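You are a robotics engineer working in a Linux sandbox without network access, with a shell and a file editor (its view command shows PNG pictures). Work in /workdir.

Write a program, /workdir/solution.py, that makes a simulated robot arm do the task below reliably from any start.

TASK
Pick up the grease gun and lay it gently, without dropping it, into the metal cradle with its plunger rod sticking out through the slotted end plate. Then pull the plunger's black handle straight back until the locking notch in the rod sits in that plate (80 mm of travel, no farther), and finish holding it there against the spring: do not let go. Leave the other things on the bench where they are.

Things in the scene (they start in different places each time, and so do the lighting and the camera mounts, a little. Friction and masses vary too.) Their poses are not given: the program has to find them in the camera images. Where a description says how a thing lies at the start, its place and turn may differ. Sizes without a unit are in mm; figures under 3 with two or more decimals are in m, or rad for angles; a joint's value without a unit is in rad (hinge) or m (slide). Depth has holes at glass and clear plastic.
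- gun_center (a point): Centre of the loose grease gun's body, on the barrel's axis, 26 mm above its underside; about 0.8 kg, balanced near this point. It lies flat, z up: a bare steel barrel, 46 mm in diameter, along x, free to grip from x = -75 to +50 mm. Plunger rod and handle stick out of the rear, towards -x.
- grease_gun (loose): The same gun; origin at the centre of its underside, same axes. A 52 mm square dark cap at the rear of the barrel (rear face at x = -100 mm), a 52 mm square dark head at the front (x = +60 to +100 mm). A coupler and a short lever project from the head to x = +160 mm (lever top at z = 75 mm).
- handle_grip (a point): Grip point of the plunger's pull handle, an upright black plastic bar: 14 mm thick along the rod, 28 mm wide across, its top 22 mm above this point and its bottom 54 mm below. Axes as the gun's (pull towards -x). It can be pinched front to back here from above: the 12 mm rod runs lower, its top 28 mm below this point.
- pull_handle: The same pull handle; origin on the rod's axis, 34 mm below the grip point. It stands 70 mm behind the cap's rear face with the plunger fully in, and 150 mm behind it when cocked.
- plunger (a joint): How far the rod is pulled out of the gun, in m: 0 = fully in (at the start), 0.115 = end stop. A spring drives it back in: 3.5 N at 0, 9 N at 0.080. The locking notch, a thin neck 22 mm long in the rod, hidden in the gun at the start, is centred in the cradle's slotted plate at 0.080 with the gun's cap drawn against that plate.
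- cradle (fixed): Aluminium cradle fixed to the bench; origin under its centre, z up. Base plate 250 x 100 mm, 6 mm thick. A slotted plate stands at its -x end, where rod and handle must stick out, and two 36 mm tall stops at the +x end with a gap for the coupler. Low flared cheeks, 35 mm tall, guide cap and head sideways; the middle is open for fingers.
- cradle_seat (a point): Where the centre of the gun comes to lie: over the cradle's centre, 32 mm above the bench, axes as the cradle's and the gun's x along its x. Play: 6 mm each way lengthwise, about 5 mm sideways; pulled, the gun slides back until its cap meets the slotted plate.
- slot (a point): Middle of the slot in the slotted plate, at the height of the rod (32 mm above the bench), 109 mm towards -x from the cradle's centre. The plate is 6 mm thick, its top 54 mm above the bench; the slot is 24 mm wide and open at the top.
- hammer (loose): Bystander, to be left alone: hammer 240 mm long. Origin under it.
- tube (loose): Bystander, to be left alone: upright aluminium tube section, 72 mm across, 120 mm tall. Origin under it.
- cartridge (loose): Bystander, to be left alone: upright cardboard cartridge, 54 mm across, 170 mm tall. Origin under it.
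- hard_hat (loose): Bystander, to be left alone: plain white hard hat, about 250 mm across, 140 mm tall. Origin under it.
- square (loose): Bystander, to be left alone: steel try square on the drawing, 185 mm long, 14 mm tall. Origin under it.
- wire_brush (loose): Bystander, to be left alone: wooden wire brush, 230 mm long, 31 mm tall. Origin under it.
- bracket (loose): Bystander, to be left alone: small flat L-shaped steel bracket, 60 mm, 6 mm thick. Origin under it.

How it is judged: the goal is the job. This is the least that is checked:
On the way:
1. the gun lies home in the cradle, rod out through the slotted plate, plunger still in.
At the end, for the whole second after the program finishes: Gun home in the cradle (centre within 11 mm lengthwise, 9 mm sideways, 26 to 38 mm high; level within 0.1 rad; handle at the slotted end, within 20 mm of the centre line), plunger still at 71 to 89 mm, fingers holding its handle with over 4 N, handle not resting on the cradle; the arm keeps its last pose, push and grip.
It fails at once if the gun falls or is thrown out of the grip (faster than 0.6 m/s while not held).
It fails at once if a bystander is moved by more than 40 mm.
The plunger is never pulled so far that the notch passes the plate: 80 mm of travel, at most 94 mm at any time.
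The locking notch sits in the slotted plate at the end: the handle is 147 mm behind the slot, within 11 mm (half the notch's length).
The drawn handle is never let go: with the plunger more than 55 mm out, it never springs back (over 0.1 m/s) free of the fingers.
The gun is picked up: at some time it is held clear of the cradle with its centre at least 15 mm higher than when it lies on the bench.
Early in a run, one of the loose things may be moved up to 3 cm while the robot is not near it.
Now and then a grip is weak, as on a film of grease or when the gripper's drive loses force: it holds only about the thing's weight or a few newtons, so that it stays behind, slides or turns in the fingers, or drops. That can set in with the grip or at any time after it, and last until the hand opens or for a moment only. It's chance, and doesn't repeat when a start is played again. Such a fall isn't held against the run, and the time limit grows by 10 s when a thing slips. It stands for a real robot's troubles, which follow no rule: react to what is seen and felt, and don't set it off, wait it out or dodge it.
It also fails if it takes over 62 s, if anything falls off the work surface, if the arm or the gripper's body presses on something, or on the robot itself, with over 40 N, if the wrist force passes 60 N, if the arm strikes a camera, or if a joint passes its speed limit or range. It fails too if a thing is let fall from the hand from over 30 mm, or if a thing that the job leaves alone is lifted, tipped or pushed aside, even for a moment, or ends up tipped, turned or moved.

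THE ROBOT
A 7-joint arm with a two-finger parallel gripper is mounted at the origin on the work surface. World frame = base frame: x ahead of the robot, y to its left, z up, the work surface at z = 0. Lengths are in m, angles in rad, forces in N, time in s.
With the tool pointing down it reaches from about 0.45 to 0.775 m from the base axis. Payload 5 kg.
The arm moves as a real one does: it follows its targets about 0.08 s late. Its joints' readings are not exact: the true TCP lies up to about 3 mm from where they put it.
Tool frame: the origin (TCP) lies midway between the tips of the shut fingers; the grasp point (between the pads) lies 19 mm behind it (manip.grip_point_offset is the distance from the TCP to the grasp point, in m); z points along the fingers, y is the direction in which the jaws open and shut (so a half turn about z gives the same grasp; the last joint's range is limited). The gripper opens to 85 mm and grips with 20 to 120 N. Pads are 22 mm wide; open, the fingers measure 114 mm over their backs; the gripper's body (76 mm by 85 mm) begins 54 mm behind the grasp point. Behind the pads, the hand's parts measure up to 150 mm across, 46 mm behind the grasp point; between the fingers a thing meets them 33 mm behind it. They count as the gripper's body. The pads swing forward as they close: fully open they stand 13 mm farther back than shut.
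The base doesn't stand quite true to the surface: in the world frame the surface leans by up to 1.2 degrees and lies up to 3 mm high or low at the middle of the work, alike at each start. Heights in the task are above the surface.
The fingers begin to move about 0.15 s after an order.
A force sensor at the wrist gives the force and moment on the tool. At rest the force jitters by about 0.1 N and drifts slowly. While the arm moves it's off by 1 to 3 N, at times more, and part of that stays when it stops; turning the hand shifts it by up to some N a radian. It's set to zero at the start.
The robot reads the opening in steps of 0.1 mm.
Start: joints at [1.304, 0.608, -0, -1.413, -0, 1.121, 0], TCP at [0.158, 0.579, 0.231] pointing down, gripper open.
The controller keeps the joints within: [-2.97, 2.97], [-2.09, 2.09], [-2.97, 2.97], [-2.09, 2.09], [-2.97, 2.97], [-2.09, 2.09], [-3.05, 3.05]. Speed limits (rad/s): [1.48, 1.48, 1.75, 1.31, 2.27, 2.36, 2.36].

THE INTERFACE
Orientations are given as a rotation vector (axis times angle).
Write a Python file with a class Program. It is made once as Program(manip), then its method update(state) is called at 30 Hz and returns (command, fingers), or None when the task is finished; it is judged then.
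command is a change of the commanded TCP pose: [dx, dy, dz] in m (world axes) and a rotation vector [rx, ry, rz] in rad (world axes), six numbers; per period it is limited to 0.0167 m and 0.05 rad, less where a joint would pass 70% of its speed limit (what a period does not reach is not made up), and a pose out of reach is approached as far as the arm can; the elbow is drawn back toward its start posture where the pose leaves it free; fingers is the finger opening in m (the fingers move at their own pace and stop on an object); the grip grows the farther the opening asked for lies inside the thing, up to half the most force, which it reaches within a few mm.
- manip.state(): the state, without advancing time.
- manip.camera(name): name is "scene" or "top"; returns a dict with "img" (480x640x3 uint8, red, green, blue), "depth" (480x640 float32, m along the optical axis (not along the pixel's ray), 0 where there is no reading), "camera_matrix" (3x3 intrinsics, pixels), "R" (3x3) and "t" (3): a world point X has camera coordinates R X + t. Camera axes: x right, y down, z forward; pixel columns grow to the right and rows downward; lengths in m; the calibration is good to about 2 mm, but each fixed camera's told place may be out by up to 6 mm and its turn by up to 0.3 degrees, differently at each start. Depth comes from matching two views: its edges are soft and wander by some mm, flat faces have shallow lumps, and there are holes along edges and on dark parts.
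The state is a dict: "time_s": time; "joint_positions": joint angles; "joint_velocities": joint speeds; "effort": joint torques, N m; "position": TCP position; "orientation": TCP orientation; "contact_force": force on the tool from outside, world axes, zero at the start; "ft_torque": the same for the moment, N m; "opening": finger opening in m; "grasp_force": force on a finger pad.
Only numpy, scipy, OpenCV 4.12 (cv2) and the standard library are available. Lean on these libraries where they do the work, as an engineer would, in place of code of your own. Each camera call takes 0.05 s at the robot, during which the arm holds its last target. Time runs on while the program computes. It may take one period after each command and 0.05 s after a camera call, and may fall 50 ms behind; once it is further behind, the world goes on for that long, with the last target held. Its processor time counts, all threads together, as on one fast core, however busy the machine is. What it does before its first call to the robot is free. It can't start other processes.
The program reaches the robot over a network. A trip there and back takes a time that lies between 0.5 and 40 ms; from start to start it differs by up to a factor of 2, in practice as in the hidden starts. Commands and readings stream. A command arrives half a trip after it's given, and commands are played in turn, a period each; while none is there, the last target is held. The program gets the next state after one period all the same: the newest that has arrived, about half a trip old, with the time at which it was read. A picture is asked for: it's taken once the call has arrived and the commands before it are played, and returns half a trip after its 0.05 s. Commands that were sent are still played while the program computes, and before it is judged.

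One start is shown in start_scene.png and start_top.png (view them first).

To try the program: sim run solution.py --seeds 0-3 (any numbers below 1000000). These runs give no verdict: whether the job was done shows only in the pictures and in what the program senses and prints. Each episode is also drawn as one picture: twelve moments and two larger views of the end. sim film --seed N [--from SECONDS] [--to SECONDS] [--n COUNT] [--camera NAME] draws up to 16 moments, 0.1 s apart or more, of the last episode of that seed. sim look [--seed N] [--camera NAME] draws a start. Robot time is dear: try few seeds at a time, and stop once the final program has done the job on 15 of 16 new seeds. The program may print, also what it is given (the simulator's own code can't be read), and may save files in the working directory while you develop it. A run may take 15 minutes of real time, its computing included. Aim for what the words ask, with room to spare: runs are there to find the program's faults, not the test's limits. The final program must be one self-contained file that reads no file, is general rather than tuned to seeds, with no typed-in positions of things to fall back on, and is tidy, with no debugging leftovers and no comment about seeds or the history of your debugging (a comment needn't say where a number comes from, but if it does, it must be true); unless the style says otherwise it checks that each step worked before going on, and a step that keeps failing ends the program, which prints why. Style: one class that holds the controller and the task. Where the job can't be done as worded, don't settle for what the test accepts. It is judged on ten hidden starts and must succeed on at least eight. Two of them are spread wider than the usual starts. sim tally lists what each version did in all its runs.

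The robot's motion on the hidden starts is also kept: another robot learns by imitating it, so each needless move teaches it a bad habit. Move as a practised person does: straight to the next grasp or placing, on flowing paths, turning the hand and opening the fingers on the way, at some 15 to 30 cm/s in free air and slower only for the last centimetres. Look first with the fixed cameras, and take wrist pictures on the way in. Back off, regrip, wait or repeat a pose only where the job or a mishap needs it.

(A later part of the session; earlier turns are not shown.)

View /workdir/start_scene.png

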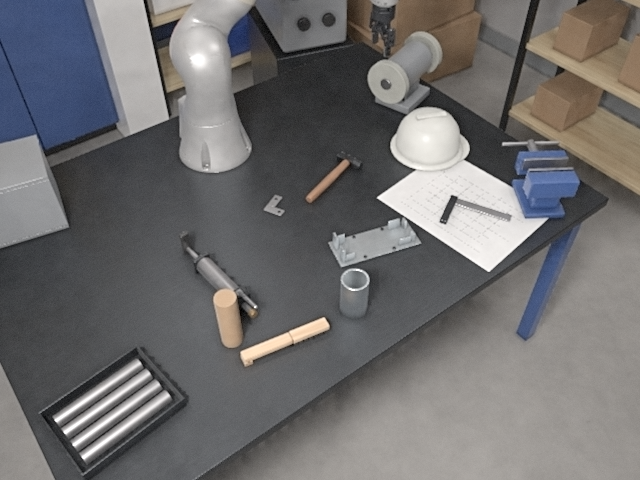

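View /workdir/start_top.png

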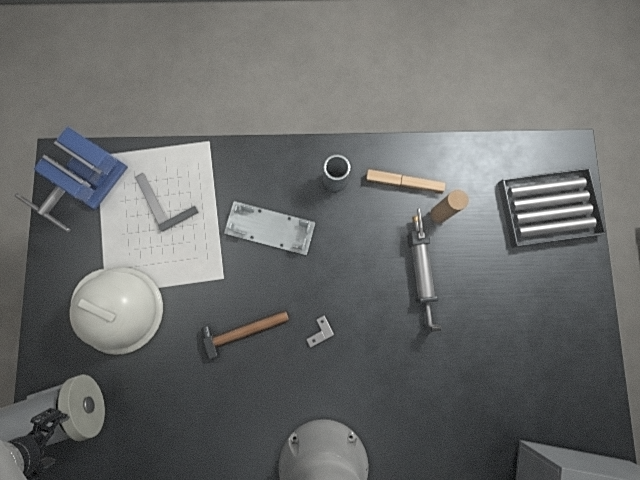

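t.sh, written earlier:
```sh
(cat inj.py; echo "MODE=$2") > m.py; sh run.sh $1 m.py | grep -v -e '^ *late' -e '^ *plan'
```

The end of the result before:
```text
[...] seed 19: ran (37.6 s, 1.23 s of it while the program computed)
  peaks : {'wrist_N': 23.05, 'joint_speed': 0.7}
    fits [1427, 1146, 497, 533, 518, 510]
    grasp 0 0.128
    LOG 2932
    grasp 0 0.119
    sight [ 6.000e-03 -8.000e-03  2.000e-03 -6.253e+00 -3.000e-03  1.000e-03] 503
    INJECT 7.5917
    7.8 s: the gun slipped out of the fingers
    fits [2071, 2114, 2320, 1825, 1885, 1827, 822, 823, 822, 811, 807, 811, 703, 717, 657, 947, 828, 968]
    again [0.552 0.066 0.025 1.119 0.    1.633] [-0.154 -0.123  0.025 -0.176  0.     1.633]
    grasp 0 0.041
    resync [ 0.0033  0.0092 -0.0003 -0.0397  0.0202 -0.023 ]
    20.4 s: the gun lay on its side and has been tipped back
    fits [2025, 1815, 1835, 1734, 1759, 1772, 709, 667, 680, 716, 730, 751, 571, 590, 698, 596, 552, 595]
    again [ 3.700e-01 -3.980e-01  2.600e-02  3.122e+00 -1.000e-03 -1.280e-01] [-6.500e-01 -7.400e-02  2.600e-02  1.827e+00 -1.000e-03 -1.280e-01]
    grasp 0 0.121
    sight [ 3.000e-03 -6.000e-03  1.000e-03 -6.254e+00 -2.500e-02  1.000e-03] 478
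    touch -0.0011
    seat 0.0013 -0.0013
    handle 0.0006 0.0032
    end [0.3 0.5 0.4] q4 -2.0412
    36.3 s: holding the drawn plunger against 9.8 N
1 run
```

```bash
cd /workdir; sim film --seed 14 --from 11 --to 20 --n 12; sh t.sh 10 "('carry', lambda s: dist(s)<.045, .05, .3, True)"; sh t.sh 17 "('carry', lambda s: dist(s)<.075, .05, .3, True)"; wc -l solution.py; ls -t pics | grep part | head -1
```

```text
picture: /workdir/pics/part_2_14.png
seed 10: ran (23.94 s, 0.88 s of it while the program computed)
  peaks : {'wrist_N': 15.5, 'joint_speed': 0.47}
    fits [1296, 1036, 540, 535, 500, 518]
    grasp 0 0.104
    LOG 6552
    grasp 0 0.086
    sight [ 0.007  0.001  0.009 -0.159  0.123 -0.002] 316
    INJECT 8.3
    8.5 s: the gun slipped out of the fingers
    fits [2059, 1951, 1916, 1669, 1660, 1677, 1210, 1219, 1411, 1211, 1221, 1217, 656, 669, 647, 644, 644, 647]
    again [0.542 0.179 0.053 1.331 0.235 0.047] [-0.004 -0.001  0.053 -0.019  0.235  0.047]
    grasp 0 0.064
    touch 0.0004
    seat -0.0012 0.0002
    handle 0.0 0.0026
    end [-0.   0.6  0. ] q4 -1.8742
    22.6 s: holding the drawn plunger against 9.6 N
1 run
seed 17: ran (36.19 s, 1.37 s of it while the program computed)
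  peaks : {'wrist_N': 20.6, 'joint_speed': 0.61}
    fits [1314, 1053, 514, 536, 541, 536]
    grasp 0 0.187
    LOG 4142
    grasp 0 0.177
    sight [-0.01   0.007  0.     0.017 -0.017  0.   ] 639
    INJECT 6.9583
    7.2 s: the gun slipped out of the fingers
    fits [1748, 1796, 1784, 2099, 2145, 2367, 1269, 1188, 1164, 1184, 1324, 1188, 534, 534, 534, 515, 515, 518]
    again [0.649 0.083 0.052 7.738 0.219 1.625] [-0.03  -0.002  0.052 -0.03   0.219  1.625]
    grasp 0 0.033
    18.7 s: the gun lay on its side and has been tipped back
    fits [2291, 2046, 2255, 1880, 1869, 1843, 1472, 1488, 1361, 1465, 1316, 1311, 449, 467, 463, 524, 526, 462]
    again [ 4.380e-01 -2.750e-01  2.500e-02  5.928e+00 -4.000e-03  2.700e-02] [-0.405  0.178  0.025 -1.84  -0.004  0.027]
    grasp 0 0.193
    sight [-0.004 -0.005 -0.    -0.075 -0.013 -0.001] 570
    touch -0.0018
    seat -0.0012 5.7683e-05
    handle 5.5511e-17 0.0026
    end [ 0.1  0.8 -0. ] q4 -1.3549
    34.9 s: holding the drawn plunger against 9.4 N
1 run
872 solution.py
part_2_14.png
```

View /workdir/pics/part_2_14.png

```bash
cd /workdir; cp solution.py src_dbg.py; grep -v '#DBG' src_dbg.py > solution.py; sed -n 1,440p solution.py; awk 'length>120' solution.py
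```

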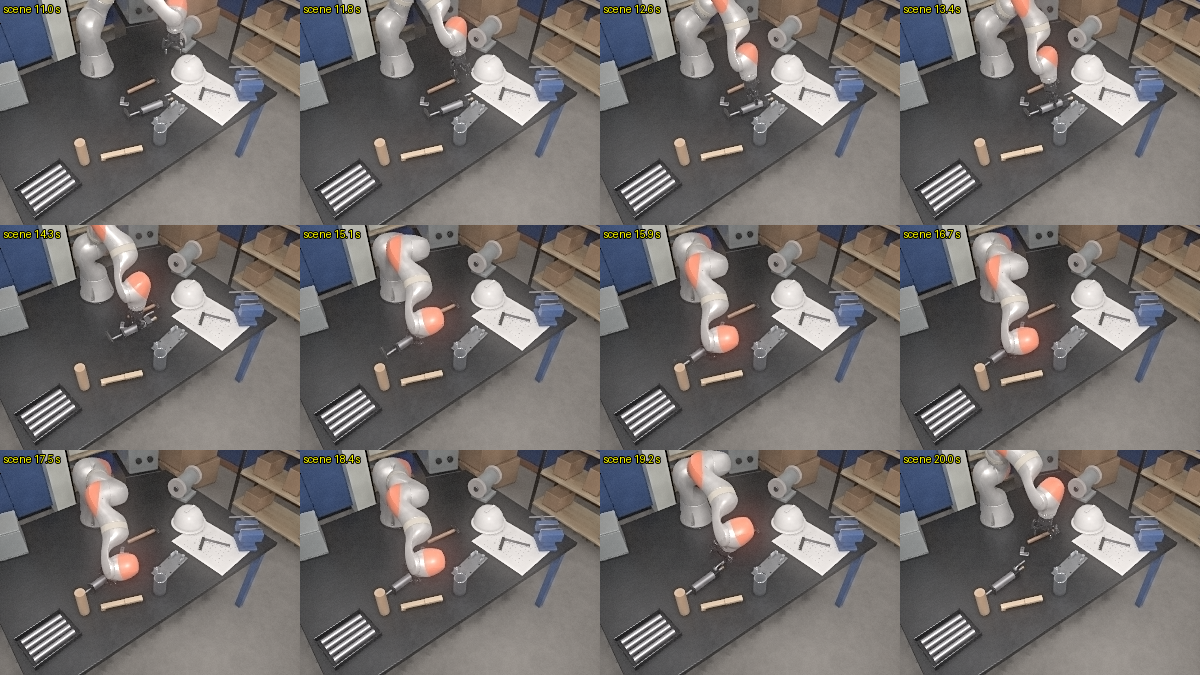

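```text
"""Lay the grease gun into its cradle, draw the plunger back and hold it.

All planning is done in the bench frame: the world frame, tilted and shifted so
that the work surface is z = 0. A pose is [x, y, z, yaw, pitch, roll]. The hand's
pose is that of the grasp point, with the fingers pointing down at zero pitch and
roll; the gun's is that of its centre.
"""
import itertools

import cv2
import numpy as np
from scipy import ndimage, optimize
from scipy.spatial.transform import Rotation

DT = 1 / 30
UP = np.array([0.0, 0.0, 1.0])
FINGERS_DOWN = Rotation.from_euler("x", np.pi)
ATTEMPTS = 5

# The robot.
BASE_HOLES = np.array([[0.0778, 0.0778], [0.0778, -0.0778]])  # front mounting holes
BASE_HOLES_Z = 0.025
SHOULDER_Z, UPPER_ARM, FOREARM, WRIST_TO_GRASP = 0.36, 0.42, 0.40, 0.281
JOINT_RATES = np.array([0.9, 0.8, 1.45])  # planned top speeds of the base, elbow and last joint
WRIST_RANGE = 2.7
LEAST_REACH = 0.415           # of the wrist from the base axis, with the elbow at its stop
PATH_REACH = 0.45             # kept on paths through free air
WRIST_REACH = (0.435, 0.775)  # outside it the hand leans
MOST_LEAN = 0.33
WORK_MIDDLE = np.array([0.55, 0.0])
OPEN = 0.085
SQUEEZE = 0.012  # how far inside a thing the fingers are sent
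FIRM = 30        # pad force of a sound grip

# Motion.
SPEED, TURN_RATE = 0.29, 1.35
SPEED_UP, SLOW_DOWN, SWERVE = 0.7, 0.4, 1.3  # accelerations
TOUCH_SPEED = 0.018
PULL_SPEED = 0.07
LOOK_DISTANCES = (0.19, 0.08)  # from the grasp, for the pictures on the way in
LOOK_Z, SWING = 0.23, 0.6      # where the hand gets out of the cameras' way
TRACK_STEP, TRACK_RANGE = 0.0015, 0.045

# The gun, about its centre: boxes (centre, half sizes) and rods (x from, x to, radius).
GUN_BOXES = np.array([[-94, 0, 0, 6, 26, 26],    # cap
                      [80, 0, 0, 20, 26, 26],    # head
                      [-170, 0, 18, 7, 14, 38],  # handle
                      [82, 0, 34, 8, 7, 8],      # lever pivot
                      [120, 0, 44, 40, 4, 5]]) / 1000
GUN_RODS = np.array([[-88, 60, 23], [-165, -100, 6], [100, 148, 8]]) / 1000
GUN_AXIS_Z = 0.026
BARREL, HANDLE = 0.046, 0.014
HANDLE_GRIP = np.array([-0.170, 0.0, 0.034])
GRIP_ABOVE_AXIS = 0.005
GRIP_PLACES = (0, -0.012, 0.012, -0.024, 0.024, -0.036, 0.036)  # along the barrel, the best first
ON_ITS_SIDE, EDGE_ROLL = 0.7, 0.58  # rolls: beyond the tipping point, and safely short of it
MOST_SLIDE = 0.014  # of the barrel down the pads before it falls out
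STROKE = 0.080
PART_SEEN, WHOLE_SEEN = 160, 800  # fewest depth points on the gun's shape for a sighting

# The cradle, and the gun's centre on its way in.
BOLTS = np.array([[45, 41], [45, -41], [-45, 41], [-45, -41]]) / 1000
BOLTS_Z = 0.007
DOT_CONTRAST = 0.3
SEAT_Z = 0.032
PLAY = 0.006
CARRY_Z = 0.106
TOUCH_Z = 0.071    # the underside is then above the stops and below the plate's top
STAND_OFF = 0.012  # the cap comes down this far ahead of the slotted plate
PLATE_GAP = 0.002
NOSE_UP = 0.05     # the cap lands first, and the gun swings level between the pads

# Heights as the depth camera sees them: (x from, x to, |y| from, |y| to, height).
GUN_RELIEF = np.array([[-195, 175, 0, 50, 0], [-102, 102, 0, 26, 50], [-170, -100, 0, 6, 30],
                       [-180, -160, 0, 16, 50], [100, 160, 0, 7, 50]]) / 1000
CRADLE_RELIEF = np.array([[-135, 135, 0, 58, 0], [-125, 125, 0, 50, 6], [-103, -77, 32, 43, 23],
                          [62, 98, 32, 43, 25], [104, 114, 16, 40, 27],
                          [-114, -104, 12, 40, 40]]) / 1000

# Outlines for the clearance test, as upright cylinders: (x, y, z, depth below that point, radius).
HAND_OUTLINE = np.array([[0, -45, 0, 15, 13], [0, 45, 0, 15, 13], [0, -56, 46, 20, 20], [0, 56, 46, 20, 20],
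                         [0, 0, 60, 6, 50], [0, 0, 140, 10, 70], [0, 0, 220, 50, 70]]) / 1000
GUN_OUTLINE = np.array([[x, 0, 0, 26, 28 if abs(x) < 100 else 15] for x in range(-165, 156, 32)]
                       + [[-170, 0, 45, 15, 15], [150, 0, 45, 10, 10]]) / 1000

# Grids: maps of the bench, and the distance to the gun's surface.
CELL, MAP_CORNER, MAP_SHAPE = 0.006, np.array([-0.05, -0.85]), (175, 284)
LEVEL_STEP, TALLEST_THING = 0.01, 0.21
FIELD_STEP, FIELD_CORNER, FIELD_SHAPE = 0.002, np.array([-0.22, -0.07, -0.07]), (211, 71, 86)


class Program:
    """The task is a generator that yields one command per period.

    A step that can be tried again returns what went wrong, or None.
    """

    def __init__(self, manip):
        self.manip = manip
        self.gun_field = self._gun_field()
        self.gun_templates = self._templates(GUN_RELIEF)
        self.cradle_templates = self._templates(CRADLE_RELIEF)
        self.fingers = OPEN
        self.steps = self._task()

    def update(self, state):
        self.state = state
        try:
            return next(self.steps, None)
        except RuntimeError as reason:
            self._report(f"stopping: {reason}")
            return None

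    def _report(self, message):
        print(f"{self.state['time_s']:.1f} s: {message}")

    # ------------------------------------------------------------------ task

    def _task(self):
        self._survey()
        yield from self._lay_gun()
        yield from self._reach_handle()
        yield from self._cock()

    def _lay_gun(self):
        held, looks = False, LOOK_DISTANCES
        for _ in range(ATTEMPTS):
            trouble = None if held else (yield from self._pick(looks))
            if not trouble and abs(self.gun[5]) > ON_ITS_SIDE:
                trouble = yield from self._tip_upright()
            trouble = trouble or (yield from self._carry()) or (yield from self._seat())
            if not trouble:
                return
            self._report(trouble)
            looks = ()
            held = self._holds(BARREL) and (yield from self._look_in_hand())
            if not held:
                yield from self._look_again()
                if self._gun_is_home():
                    return
        raise RuntimeError("the gun could not be laid in the cradle")

    def _pick(self, looks):
        """Grip the barrel, looking on the way in whether the gun has been moved."""
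        path = self._plan([self._choose_grasp()], HAND_OUTLINE, min(self.gun[2] + 0.1, self.pose[2]), 0.035)
        for distance in looks:
            near = np.argmax(np.linalg.norm(path[:, :3] - path[-1, :3], axis=1) < distance)
            yield from self._follow(path[:near])
            path = path[near:]
            spot = self._track_gun(0.45)
            if spot is None:
                return "the gun is no longer where it was"
            if np.linalg.norm(spot - self.gun[:3]) > 0.0025:
                self.gun = np.r_[spot, self.gun[3:]]
                change = self._choose_grasp() - path[-1]
                if distance == looks[-1]:
                    path = self._timed(self._route(self.pose, path[-1] + change, self.pose[2] - 0.01, 0.012))
                else:
                    path = path + self._ease(np.arange(len(path)) / (0.55 * len(path)))[:, None] * change
        yield from self._follow(path[:-3])
        self.fingers = BARREL - SQUEEZE
        yield from self._follow(path[-3:])
        return (yield from self._squeeze(BARREL))

    def _choose_grasp(self):
        """A hand pose on the barrel with room for the fingers and the least turning."""
        def effort(yaw, turn):
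            allowed = self._wrist_allows(self.gun, yaw) and self._wrist_allows(self.cradle, yaw + turn)
            return not allowed, abs(yaw - self.pose[3]) + 2 * abs(turn)

        yaws = self.gun[3] + np.pi * np.arange(-4, 5)
        turns = self._wrap(self.cradle[3] - self.gun[3]) + 2 * np.pi * np.arange(-1, 2)
        yaw, _ = min(itertools.product(yaws, turns), key=lambda pair: effort(*pair))
        # A gun that lies rolled is righted partly by the hand's lean here and partly where it is put down.
        lean_x, lean_y, _ = self._turn(self.gun * [0, 0, 0, 1, 0, 0]).inv().apply(self._lean(self.gun))
        level = np.r_[self.gun[:4], self.gun[4] + lean_y, 0]
        rolls = np.clip(lean_x + self.gun[5] / 2 + np.array([0, -0.18, 0.18]), -MOST_LEAN, MOST_LEAN)
        grips = [np.array([x, 0, GRIP_ABOVE_AXIS, yaw - self.gun[3], 0, 0]) for x in GRIP_PLACES]
        hands = np.array([self._near_yaw(self._compose(level + [0, 0, 0, 0, 0, roll], grip), yaw)
                          for roll in rolls for grip in grips])
        gaps = np.where(self._wrist_reach(hands) > LEAST_REACH, self._gaps(hands, HAND_OUTLINE), -np.inf)
        best = np.argmax(gaps.clip(max=0.01))
        if gaps[best] < -0.008:
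            raise RuntimeError("the hand cannot get at the barrel")
        self.gun_in_hand = self._relative(hands[best], self.gun)
        return hands[best]

    def _carry(self):
        """Bring the gun over the cradle, its cap a little ahead of the slotted plate."""
        goal = self._hand_for(self._in_cradle(STAND_OFF - PLAY, TOUCH_Z))
        goals = [goal + [0, 0, 0, turn, 0, 0] for turn in (0, -2 * np.pi, 2 * np.pi)]
        height = max(goal[2] + CARRY_Z - TOUCH_Z, self.gun[2] + 0.055)
        path = self._plan(goals, self._held_outline(), height, 0.022)
        level = np.flatnonzero(path[:, 2] > height - 0.003)[4:]
        look = next((index for index in level if np.linalg.norm(path[index, :2] - goal[:2]) < 0.27), None)
        return (yield from self._convey(path, look))

    def _convey(self, path, look=None):
        """Follow a path with the gun, minding the grip, and checking at one step how the gun hangs."""
        start, weak = self.pose, 0
        for index, pose in enumerate(path):
            if index == look and abs(self._sight_in_hand()[4] - self.gun_in_hand[4]) > 0.17:
                return "the gun has turned in the fingers"
            yield self._command(pose)
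            if not self._holds(BARREL):
                return "the gun slipped out of the fingers"
            weak = 0 if self._firm(BARREL) else weak + 1
            if weak > 3 and (yield from self._set_down(start)):
                return "the grip on the barrel went weak"
            if index > 8 and (np.linalg.norm(self._force()[:2]) > 25 or self._force()[2] > 8):
                return "the gun ran into something"
        yield from self._arrive()

    def _tip_upright(self):
        """Stand a gun that lay on its side on an edge, from which it tips upright as it is let go."""
        above, roll = 0.02, np.copysign(EDGE_ROLL, self.gun[5])
        spot = np.r_[self.first_gun[:2], GUN_AXIS_Z * (np.cos(EDGE_ROLL) + np.sin(EDGE_ROLL)) + above]
        hands = np.array([self._hand_for(np.r_[spot, yaw, 0, roll]) for yaw in np.radians(np.arange(0, 360, 20))])
        reach, outline = self._wrist_reach(hands), self._held_outline()
        clear = self._gaps(hands - [0, 0, above, 0, 0, 0], outline) > 0.025
        goals = hands[clear & (reach > np.hypot(*spot[:2]) - 0.02) & (reach < WRIST_REACH[1])]
        trouble = yield from self._convey(self._plan(goals, outline, max(CARRY_Z, self.gun[2] + 0.055) + 0.02, 0.022))
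        if trouble:
            return trouble
        yield from self._wait(0.2)
        yield from self._lower(self.pose[2] - above, self._loads())
        yield from self._release(BARREL)
        yield from self._move(np.r_[self._place(self.pose, 0.07 * UP), self.pose[3:]])
        return "the gun lay on its side and has been tipped back"

    def _set_down(self, start):
        """Put the gun straight down where it came from or on bare bench. Returns whether there was room."""
        below = self.pose.copy()
        below[2] = GUN_AXIS_Z + GRIP_ABOVE_AXIS
        if np.linalg.norm(below[:2] - start[:2]) < 0.01:
            below[2] = start[2]
        elif self._gaps(below[None], self._held_outline())[0] < 0.02:
            return False
        yield from self._wait(0.2)
        if not self._firm(BARREL) and (yield from self._lower(below[2], self._loads())) < MOST_SLIDE:
            yield from self._release(BARREL)
        return True

    def _held_outline(self):
        gun = np.c_[self._place(self.gun_in_hand, GUN_OUTLINE[:, :3]), GUN_OUTLINE[:, 3:]]
        return np.vstack([HAND_OUTLINE, gun])

    def _in_cradle(self, x, z):
        """The gun's pose, nose up, at a place on the cradle's centre plane."""
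        return self._compose(self.cradle, np.array([x, 0, z, 0, -NOSE_UP, 0]))

    def _hand_for(self, gun):
        """The hand pose that gives the held gun a pose."""
        return self._near_yaw(self._compose(gun, self._relative(self.gun_in_hand, np.zeros(6))), self.pose[3])

    def _seat(self):
        """Draw the gun back until its cap touches the slotted plate, lower it and let go."""
        for _ in range(3):
            yield self._shift(-TOUCH_SPEED / 2 * DT * self.ahead)
        rest = self._loads()
        for _ in range(int(2.5 * STAND_OFF / TOUCH_SPEED / DT)):
            yield self._shift(-TOUCH_SPEED * DT * self.ahead)
            if not self._holds(BARREL):
                return "the gun slipped out of the fingers"
            if (rest[1] - self._moment()) @ self.side > 0.3:
                break
        else:
            return "the cap did not meet the slotted plate"
        touch = self._position()
        yield self._shift(((touch - self.pose[:3]) @ self.ahead + PLATE_GAP) * self.ahead)
        above = yield from self._lower(self._hand_for(self._in_cradle(0, SEAT_Z))[2], rest)
        if not self._holds(BARREL):
            return "the gun slipped out of the fingers"
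        if above > MOST_SLIDE:
            return "the gun does not go down into the cradle"
        yield from self._release(BARREL)
        if abs(above) > 0.005:
            return "the gun came to rest at an unexpected height"
        self.cap_gap = (self.pose[:3] - touch) @ self.ahead
        across = self._local(self.cradle, self._place(self.pose, self.gun_in_hand[:3]))[1]
        self.gun = self._compose(self.cradle, np.array([self.cap_gap - PLAY, across, SEAT_Z, 0, 0, 0]))

    def _lower(self, height, rest):
        """Lower the gun until it is borne, giving way sideways. Returns how far above `height` the hand stopped."""
        jaws = self._turn(self.pose).apply([0, 1, 0])
        for _ in range(int(8 / DT)):
            push, moment = self._loads() - rest
            left = self.pose[2] - height
            if push[2] > 9 or left < -0.007 or not self._holds(BARREL):
                break
            landing = (abs(moment @ jaws) - 0.03) / 0.05 if left < 0.018 else (push[2] - 2) / 2
            speed = 0.004 + np.clip(4 * (left - 0.01), 0.011, 0.045) * np.clip(1 - landing, 0, 1)
            give = (0.003 * (push - push.clip(-2, 2)) * [1, 1, 0]).clip(-0.015, 0.015)
            yield self._shift((give - speed * UP) * DT)
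        yield self._shift((self._position()[2] - self.pose[2]) * UP)
        return self.pose[2] - height

    def _look_again(self):
        """Find the gun after a mishap: from just above if it stayed behind, else with the arm swung aside."""
        self.fingers, self.cap_gap = OPEN, None
        yield self._shift(np.clip(self._position()[2] + 0.005 - self.pose[2], 0, 0.016) * UP)
        yield from self._wait(0.6, lambda: self.state["opening"] > 0.06)
        lost = self.pose
        if np.linalg.norm(lost[:2] - self.first_gun[:2]) < 0.07 and abs(self.gun[5]) < ON_ITS_SIDE:
            yield from self._move(np.r_[lost[:2], max(lost[2], GUN_AXIS_Z + LOOK_DISTANCES[-1]), lost[3:]])
            spot = self._track_gun(0.6)
            if spot is not None:
                self.gun = np.r_[spot, self.first_gun[3:]]
                return
        bearing = np.arctan2(lost[1], lost[0]) + SWING
        aside = np.r_[0.55 * np.cos(bearing), 0.55 * np.sin(bearing), LOOK_Z, lost[3] + SWING, 0, 0]
        yield from self._follow(self._plan([aside], HAND_OUTLINE, LOOK_Z - 0.06, 0.03))
        clouds = [self._points(self._view(name)) for name in ("top", "scene")]
        self.gun = self._find_gun(clouds, near=lost)
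        flat = np.array([0, np.round(self.gun[5] / (np.pi / 2)) * np.pi / 2])
        if self.gun[2] < SEAT_Z + 0.002 and np.all(np.abs(self.gun[4:] - flat) < [0.05, 0.2]):
            self.gun[4:] = flat

    def _gun_is_home(self):
        error = self._relative(self.cradle, self.gun) - [0, 0, SEAT_Z, 0, 0, 0]
        return np.all(np.abs(error) < [0.013, 0.012, 0.007, 0.08, 0.06, 0.2])

    def _look_in_hand(self):
        """Hold the gun up and measure how it has slid or turned between the pads. Returns whether it is there."""
        height = max(self.pose[2], CARRY_Z + 0.02)
        yield from self._move(np.r_[self.pose[:2], height, self.pose[3:]])
        yield from self._arrive()
        yield from self._wait(0.2)
        if not self._holds(BARREL) or self._force()[2] > -3:
            return False
        change = self._sight_in_hand() - self.gun_in_hand
        self.gun_in_hand[0] += change[0] if abs(change[0]) > 0.008 else 0
        self.gun_in_hand[4] += change[4] if abs(change[4]) > 0.07 else 0
        return True

    def _reach_handle(self):
        spot = self._place(self.gun, HANDLE_GRIP)
        spot[2] = SEAT_Z + HANDLE_GRIP[2]
        # Leaning about the rod keeps the pads flat on the handle and the whole stroke within reach.
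        lean = max((self._lean(spot - drawn * self.ahead) for drawn in (0, STROKE)), key=np.linalg.norm)
        frame = np.r_[spot, self.cradle[3], 0, lean @ self.ahead]
        goals = [self._near_yaw(self._compose(frame, np.array([0, 0, 0, turn, 0, 0])), self.pose[3])
                 for turn in (-np.pi / 2, np.pi / 2)]
        for pose in self._plan(goals, HAND_OUTLINE, spot[2] + 0.06, 0.018):
            if pose[2] > spot[2] + 0.03:
                self.fingers = HANDLE + 0.026
            yield self._command(pose)
        yield from self._arrive()

    def _cock(self):
        """Pinch the handle front to back and draw it until the notch sits in the plate."""
        rest = self._loads()
        handle = yield from self._feel_handle(rest[1])
        cocked = HANDLE_GRIP[0] - PLAY - STROKE
        if self.cap_gap is not None:
            cocked += np.clip(handle - self.cap_gap - STROKE - cocked, -0.007, 0.007)
        travel = cocked - self._local(self.cradle, self.pose[:3])[0]
        path = self._timed(np.linspace(self.pose, self.pose + np.r_[travel * self.ahead, 0, 0, 0], 40), PULL_SPEED)
        for _ in range(ATTEMPTS):
            trouble = (yield from self._squeeze(HANDLE)) or (yield from self._pull(path))
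            if not trouble:
                break
            self._report(trouble)
            yield from self._release(HANDLE)
        else:
            raise RuntimeError("the handle could not be held")
        spring = (self._force() - rest[0]) @ self.ahead
        short = self._local(self.cradle, self._position())[0] - cocked
        if spring < 4 or abs(short) > 0.004:
            raise RuntimeError(f"the plunger is not drawn: {spring:.1f} N, {1000 * short:.0f} mm short")
        self._report(f"holding the drawn plunger against {spring:.1f} N")

    def _feel_handle(self, rest):
        """Close slowly. The first finger to touch tells where the handle stands along the cradle."""
        middle = self._local(self.cradle, self.pose[:3])[0]
        for _ in range(int(1 / DT)):
            self.fingers = max(self.fingers - 0.002, HANDLE - SQUEEZE)
            before = self.state["opening"]
            yield self._command(self.pose)
            moment = (self._moment() - rest) @ self.side
            slack = max((before + self.state["opening"]) / 2 - HANDLE, 0)
            if slack == 0 or (abs(moment) > 0.2 and self.state["opening"] < before):
                return middle - np.sign(moment) * slack / 2
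        return middle

    def _pull(self, path):
        """Go on along the path while the grip is sound, and ease the plunger back in while it is not."""
        index = 0
        for _ in range(6 * len(path)):
            yield self._command(path[min(index, len(path) - 1)])
            index = index + 1 if self._firm(HANDLE) else min(index, len(path)) - 1
            if index < 0:
                return "the grip on the handle went weak, so the plunger was eased back in"
            if index > len(path) + 8:
                return None
        raise RuntimeError("the grip on the handle keeps failing")

    # --------------------------------------------------------------- fingers

    def _holds(self, width):
        return self.fingers < width and abs(self.state["opening"] + 0.0013 - width) < 0.004

    def _firm(self, width):
        return self._holds(width) and self.state["grasp_force"] > FIRM

    def _squeeze(self, width):
        """Close on a thing, and once more if the grip is weak."""
        for retry in (False, True):
            if retry:
                self._report("the grip is weak, gripping again")
                yield from self._release(width)
            self.fingers = width - SQUEEZE
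            if (yield from self._wait(0.8, lambda: self._firm(width))):
                return None
            if not self._holds(width):
                break
        self.fingers = width + 0.02
        return "no sound grip"

    def _release(self, width):
        self.fingers = width + 0.02
        yield from self._wait(0.6, lambda: self.state["opening"] > width + 0.005)

    # ---------------------------------------------------------------- motion

    def _command(self, pose):
        """The command that takes the hand's target to a pose."""
        (old_tcp, old_turn), (tcp, turn) = self._tcp(self.pose), self._tcp(pose)
        self.pose = np.array(pose)
        return np.r_[tcp - old_tcp, (turn * old_turn.inv()).as_rotvec()], self.fingers

    def _shift(self, step):
        return self._command(self.pose + np.r_[step, 0, 0, 0])

    def _follow(self, path):
        for pose in path:
            yield self._command(pose)

    def _move(self, goal):
        yield from self._follow(self._timed(np.linspace(self.pose, goal, 20)))
```

```bash
cd /workdir; python3 - <<'E'
s=open('solution.py').read()
def rep(a,b):
    global s
    assert s.count(a)==1,a
    s=s.replace(a,b)
def between(a,b,new):
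    global s
    i=s.index(a);j=s.index(b,i);s=s[:i]+new+s[j:]
between("        level = np.flatnonzero","    def _convey",'''        # The gun is looked at once the lift is over, as it nears the cradle, and not end-on.
        sight = path[:, :2] - self.mounts["scene"]["place"][:2]
        side_on = np.abs(np.sin(np.arctan2(sight[:, 1], sight[:, 0]) - path[:, 3])) > 0.55
        near = np.linalg.norm(path[:, :2] - goal[:2], axis=1) < 0.27
        level = np.flatnonzero(path[:, 2] > height - 0.003)[4:]
        return (yield from self._convey(path, next((step for step in level if near[step] and side_on[step]), None)))

''')
rep('''        return self.fingers < width and abs(self.state["opening"] + 0.0013 - width) < 0.004''','''        return self.fingers < width and abs(self.state["opening"] + PAD_GIVE - width) < 0.004''')
rep("FIRM = 30 ","PAD_GIVE = 0.0013\nFIRM = 30 ")
rep("""PAD_GIVE = 0.0013
FIRM = 30        # pad force of a sound grip
""","""FIRM = 30        # pad force of a sound grip
PAD_GIVE = 0.0013
""")
rep("    def _lay_gun(self):\n",'    def _lay_gun(self):\n        """Pick, carry and seat the gun. After a mishap, find out where it is and go on from there."""\n')
rep("    def _reach_handle(self):\n",'    def _reach_handle(self):\n        """Bring the fingers down in front of and behind the handle, turning and narrowing them on the way."""\n')
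open('solution.py','w').write(s)
E
awk 'length>120' solution.py; grep -n "print\|DBG\|seed" solution.py; sim run solution.py --seeds 100-115 | grep -v -e 'drawn, pic' -e printed: | sed 's/(forces smoothed.*limit)//' | tr '\n' ' ' | sed 's/seed /\nseed /g; s/  */ /g; s/s of it while the program computed//g'
```

```text
116:        print(f"{self.state['time_s']:.1f} s: {message}")

seed 100: ran (17.17 s, 0.42 ) peaks : {'wrist_N': 18.63, 'joint_speed': 0.43} 15.9 s: holding the drawn plunger against 9.2 N 
seed 101: ran (17.12 s, 0.37 ) peaks : {'wrist_N': 17.06, 'joint_speed': 0.42} 15.8 s: holding the drawn plunger against 9.6 N 
seed 102: ran (16.9 s, 0.33 ) peaks : {'wrist_N': 18.68, 'joint_speed': 0.4} 15.6 s: holding the drawn plunger against 9.5 N 
seed 103: ran (16.97 s, 0.48 ) peaks : {'wrist_N': 20.56, 'joint_speed': 0.56} 15.7 s: holding the drawn plunger against 8.9 N 
seed 104: ran (17.8 s, 0.47 ) peaks : {'wrist_N': 18.52, 'joint_speed': 0.45} 16.5 s: holding the drawn plunger against 8.7 N 
seed 105: ran (17.46 s, 0.42 ) peaks : {'wrist_N': 15.07, 'joint_speed': 0.44} 16.1 s: holding the drawn plunger against 9.3 N 
seed 106: ran (17.83 s, 0.42 ) peaks : {'wrist_N': 16.0, 'joint_speed': 0.6} 16.5 s: holding the drawn plunger against 10.4 N 
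seed 107: ran (18.23 s, 0.39 ) peaks : {'wrist_N': 13.02, 'joint_speed': 0.43} 16.9 s: holding the drawn plunger against 8.8 N 
seed 108: ran (18.61 s, 0.28 ) peaks : {'wrist_N': 15.89, 'joint_speed': 0.58} 17.3 s: holding the drawn plunger against 10.0 N 
seed 109: ran (18.54 s, 0.38 ) peaks : {'wrist_N': 17.04, 'joint_speed': 0.58} 17.2 s: holding the drawn plunger against 9.3 N 
seed 110: ran (18.81 s, 0.39 ) peaks : {'wrist_N': 20.59, 'joint_speed': 0.58} 17.5 s: holding the drawn plunger against 9.4 N 
seed 111: ran (17.78 s, 0.44 ) peaks : {'wrist_N': 15.0, 'joint_speed': 0.4} 16.5 s: holding the drawn plunger against 8.8 N 
seed 112: ran (17.15 s, 0.34 ) peaks : {'wrist_N': 17.01, 'joint_speed': 0.41} 15.8 s: holding the drawn plunger against 9.9 N 
seed 113: ran (16.55 s, 0.35 ) peaks : {'wrist_N': 22.39, 'joint_speed': 0.41} 15.2 s: holding the drawn plunger against 8.8 N 
seed 114: ran (21.11 s, 0.28 ) peaks : {'wrist_N': 17.82, 'joint_speed': 0.58} 5.5 s: the gun slipped out of the fingers 19.8 s: holding the drawn plunger against 8.7 N 
seed 115: ran (17.78 s, 0.39 ) peaks : {'wrist_N': 19.05, 'joint_speed': 0.57} 16.5 s: holding the drawn plunger against 9.2 N 16 run
```

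```bash
cd /workdir; sim tally; python3 - <<'E'
import cv2,glob,numpy as np
ims=[]
for s in range(100,116):
    im=cv2.imread(sorted(glob.glob(f'pics/film_*_{s}.png'))[-1])[675:,600:]
    ims.append(cv2.resize(im[90:330,120:440],None,fx=1.5,fy=1.5,interpolation=cv2.INTER_CUBIC))
cv2.imwrite('pics/ends.png',np.vstack([np.hstack(ims[i:i+4]) for i in range(0,16,4)]))
E
sim film --seed 114 --from 4.6 --to 9 --n 12
```

View /workdir/pics/ends.png

View /workdir/pics/part_3_114.png

```text
versions 1-15: 40 runs
version 16, dev.py: 2 runs, on seeds 16-17; peak wrist force 24 N, highest fall 0 mm, largest shift of a thing to be left alone 0 mm
version 17, dev.py: 1 runs, on seeds 15; peak wrist force 19 N, highest fall 25 mm, largest shift of a thing to be left alone 0 mm
version 18, dev.py: 1 runs, on seeds 18; peak wrist force 17 N, highest fall 51 mm, largest shift of a thing to be left alone 0 mm
version 19, dev.py: 1 runs, on seeds 10; peak wrist force 60 N, highest fall 13 mm, largest shift of a thing to be left alone 0 mm
version 20, dev.py: 1 runs, on seeds 14; peak wrist force 17 N, highest fall 13 mm, largest shift of a thing to be left alone 0 mm
version 21, dev.py: 1 runs, on seeds 19; peak wrist force 20 N, highest fall 17 mm, largest shift of a thing to be left alone 0 mm
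version 22, dev.py: 12 runs, on seeds 20-31; peak wrist force 21 N, highest fall 0 mm, largest shift of a thing to be left alone 0 mm
version 23, dev.py: 1 runs, on seeds 14; peak wrist force 26 N, highest fall 13 mm, largest shift of a thing to be left alone 0 mm
version 24, dev.py: 1 runs, on seeds 19; peak wrist force 23 N, highest fall 17 mm, largest shift of a thing to be left alone 0 mm
version 25, dev.py: 1 runs, on seeds 10; peak wrist force 16 N, highest fall 13 mm, largest shift of a thing to be left alone 0 mm
version 26, dev.py: 1 runs, on seeds 17; peak wrist force 21 N, highest fall 14 mm, largest shift of a thing to be left alone 0 mm
version 27, solution.py as it stands: 16 runs, on seeds 100-115; peak wrist force 22 N, highest fall 0 mm, largest shift of a thing to be left alone 0 mm
picture: /workdir/pics/part_3_114.png
```

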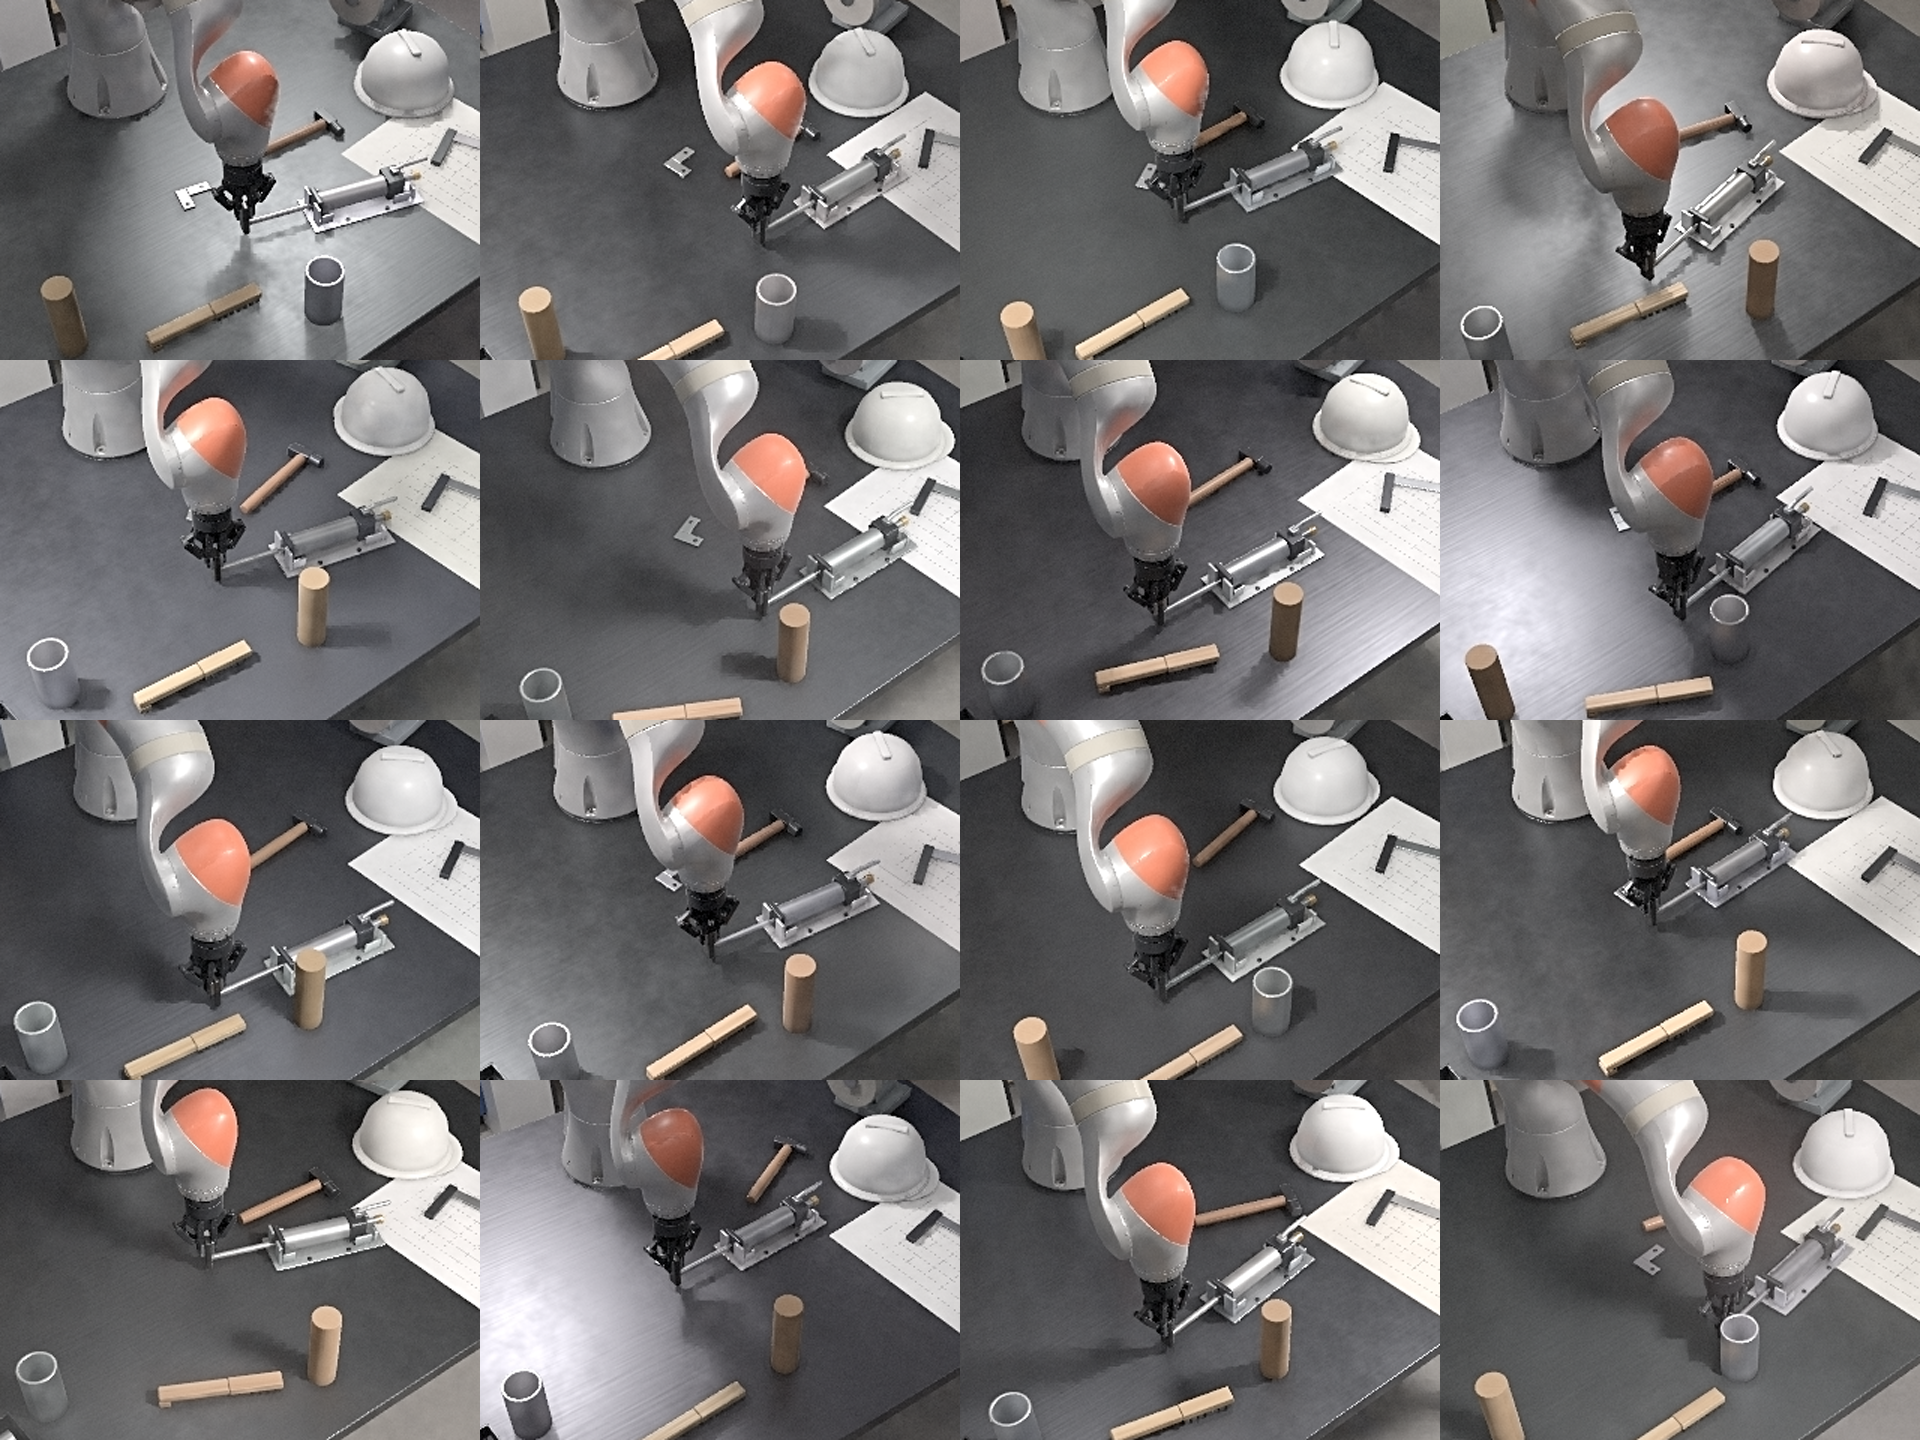

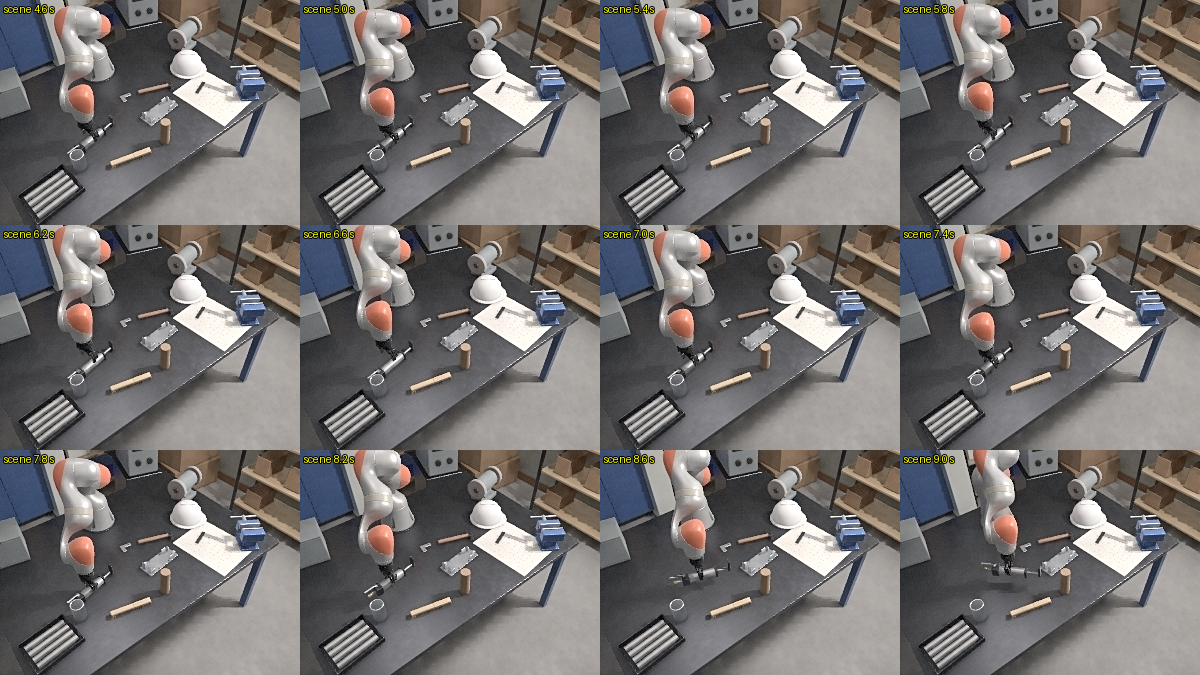

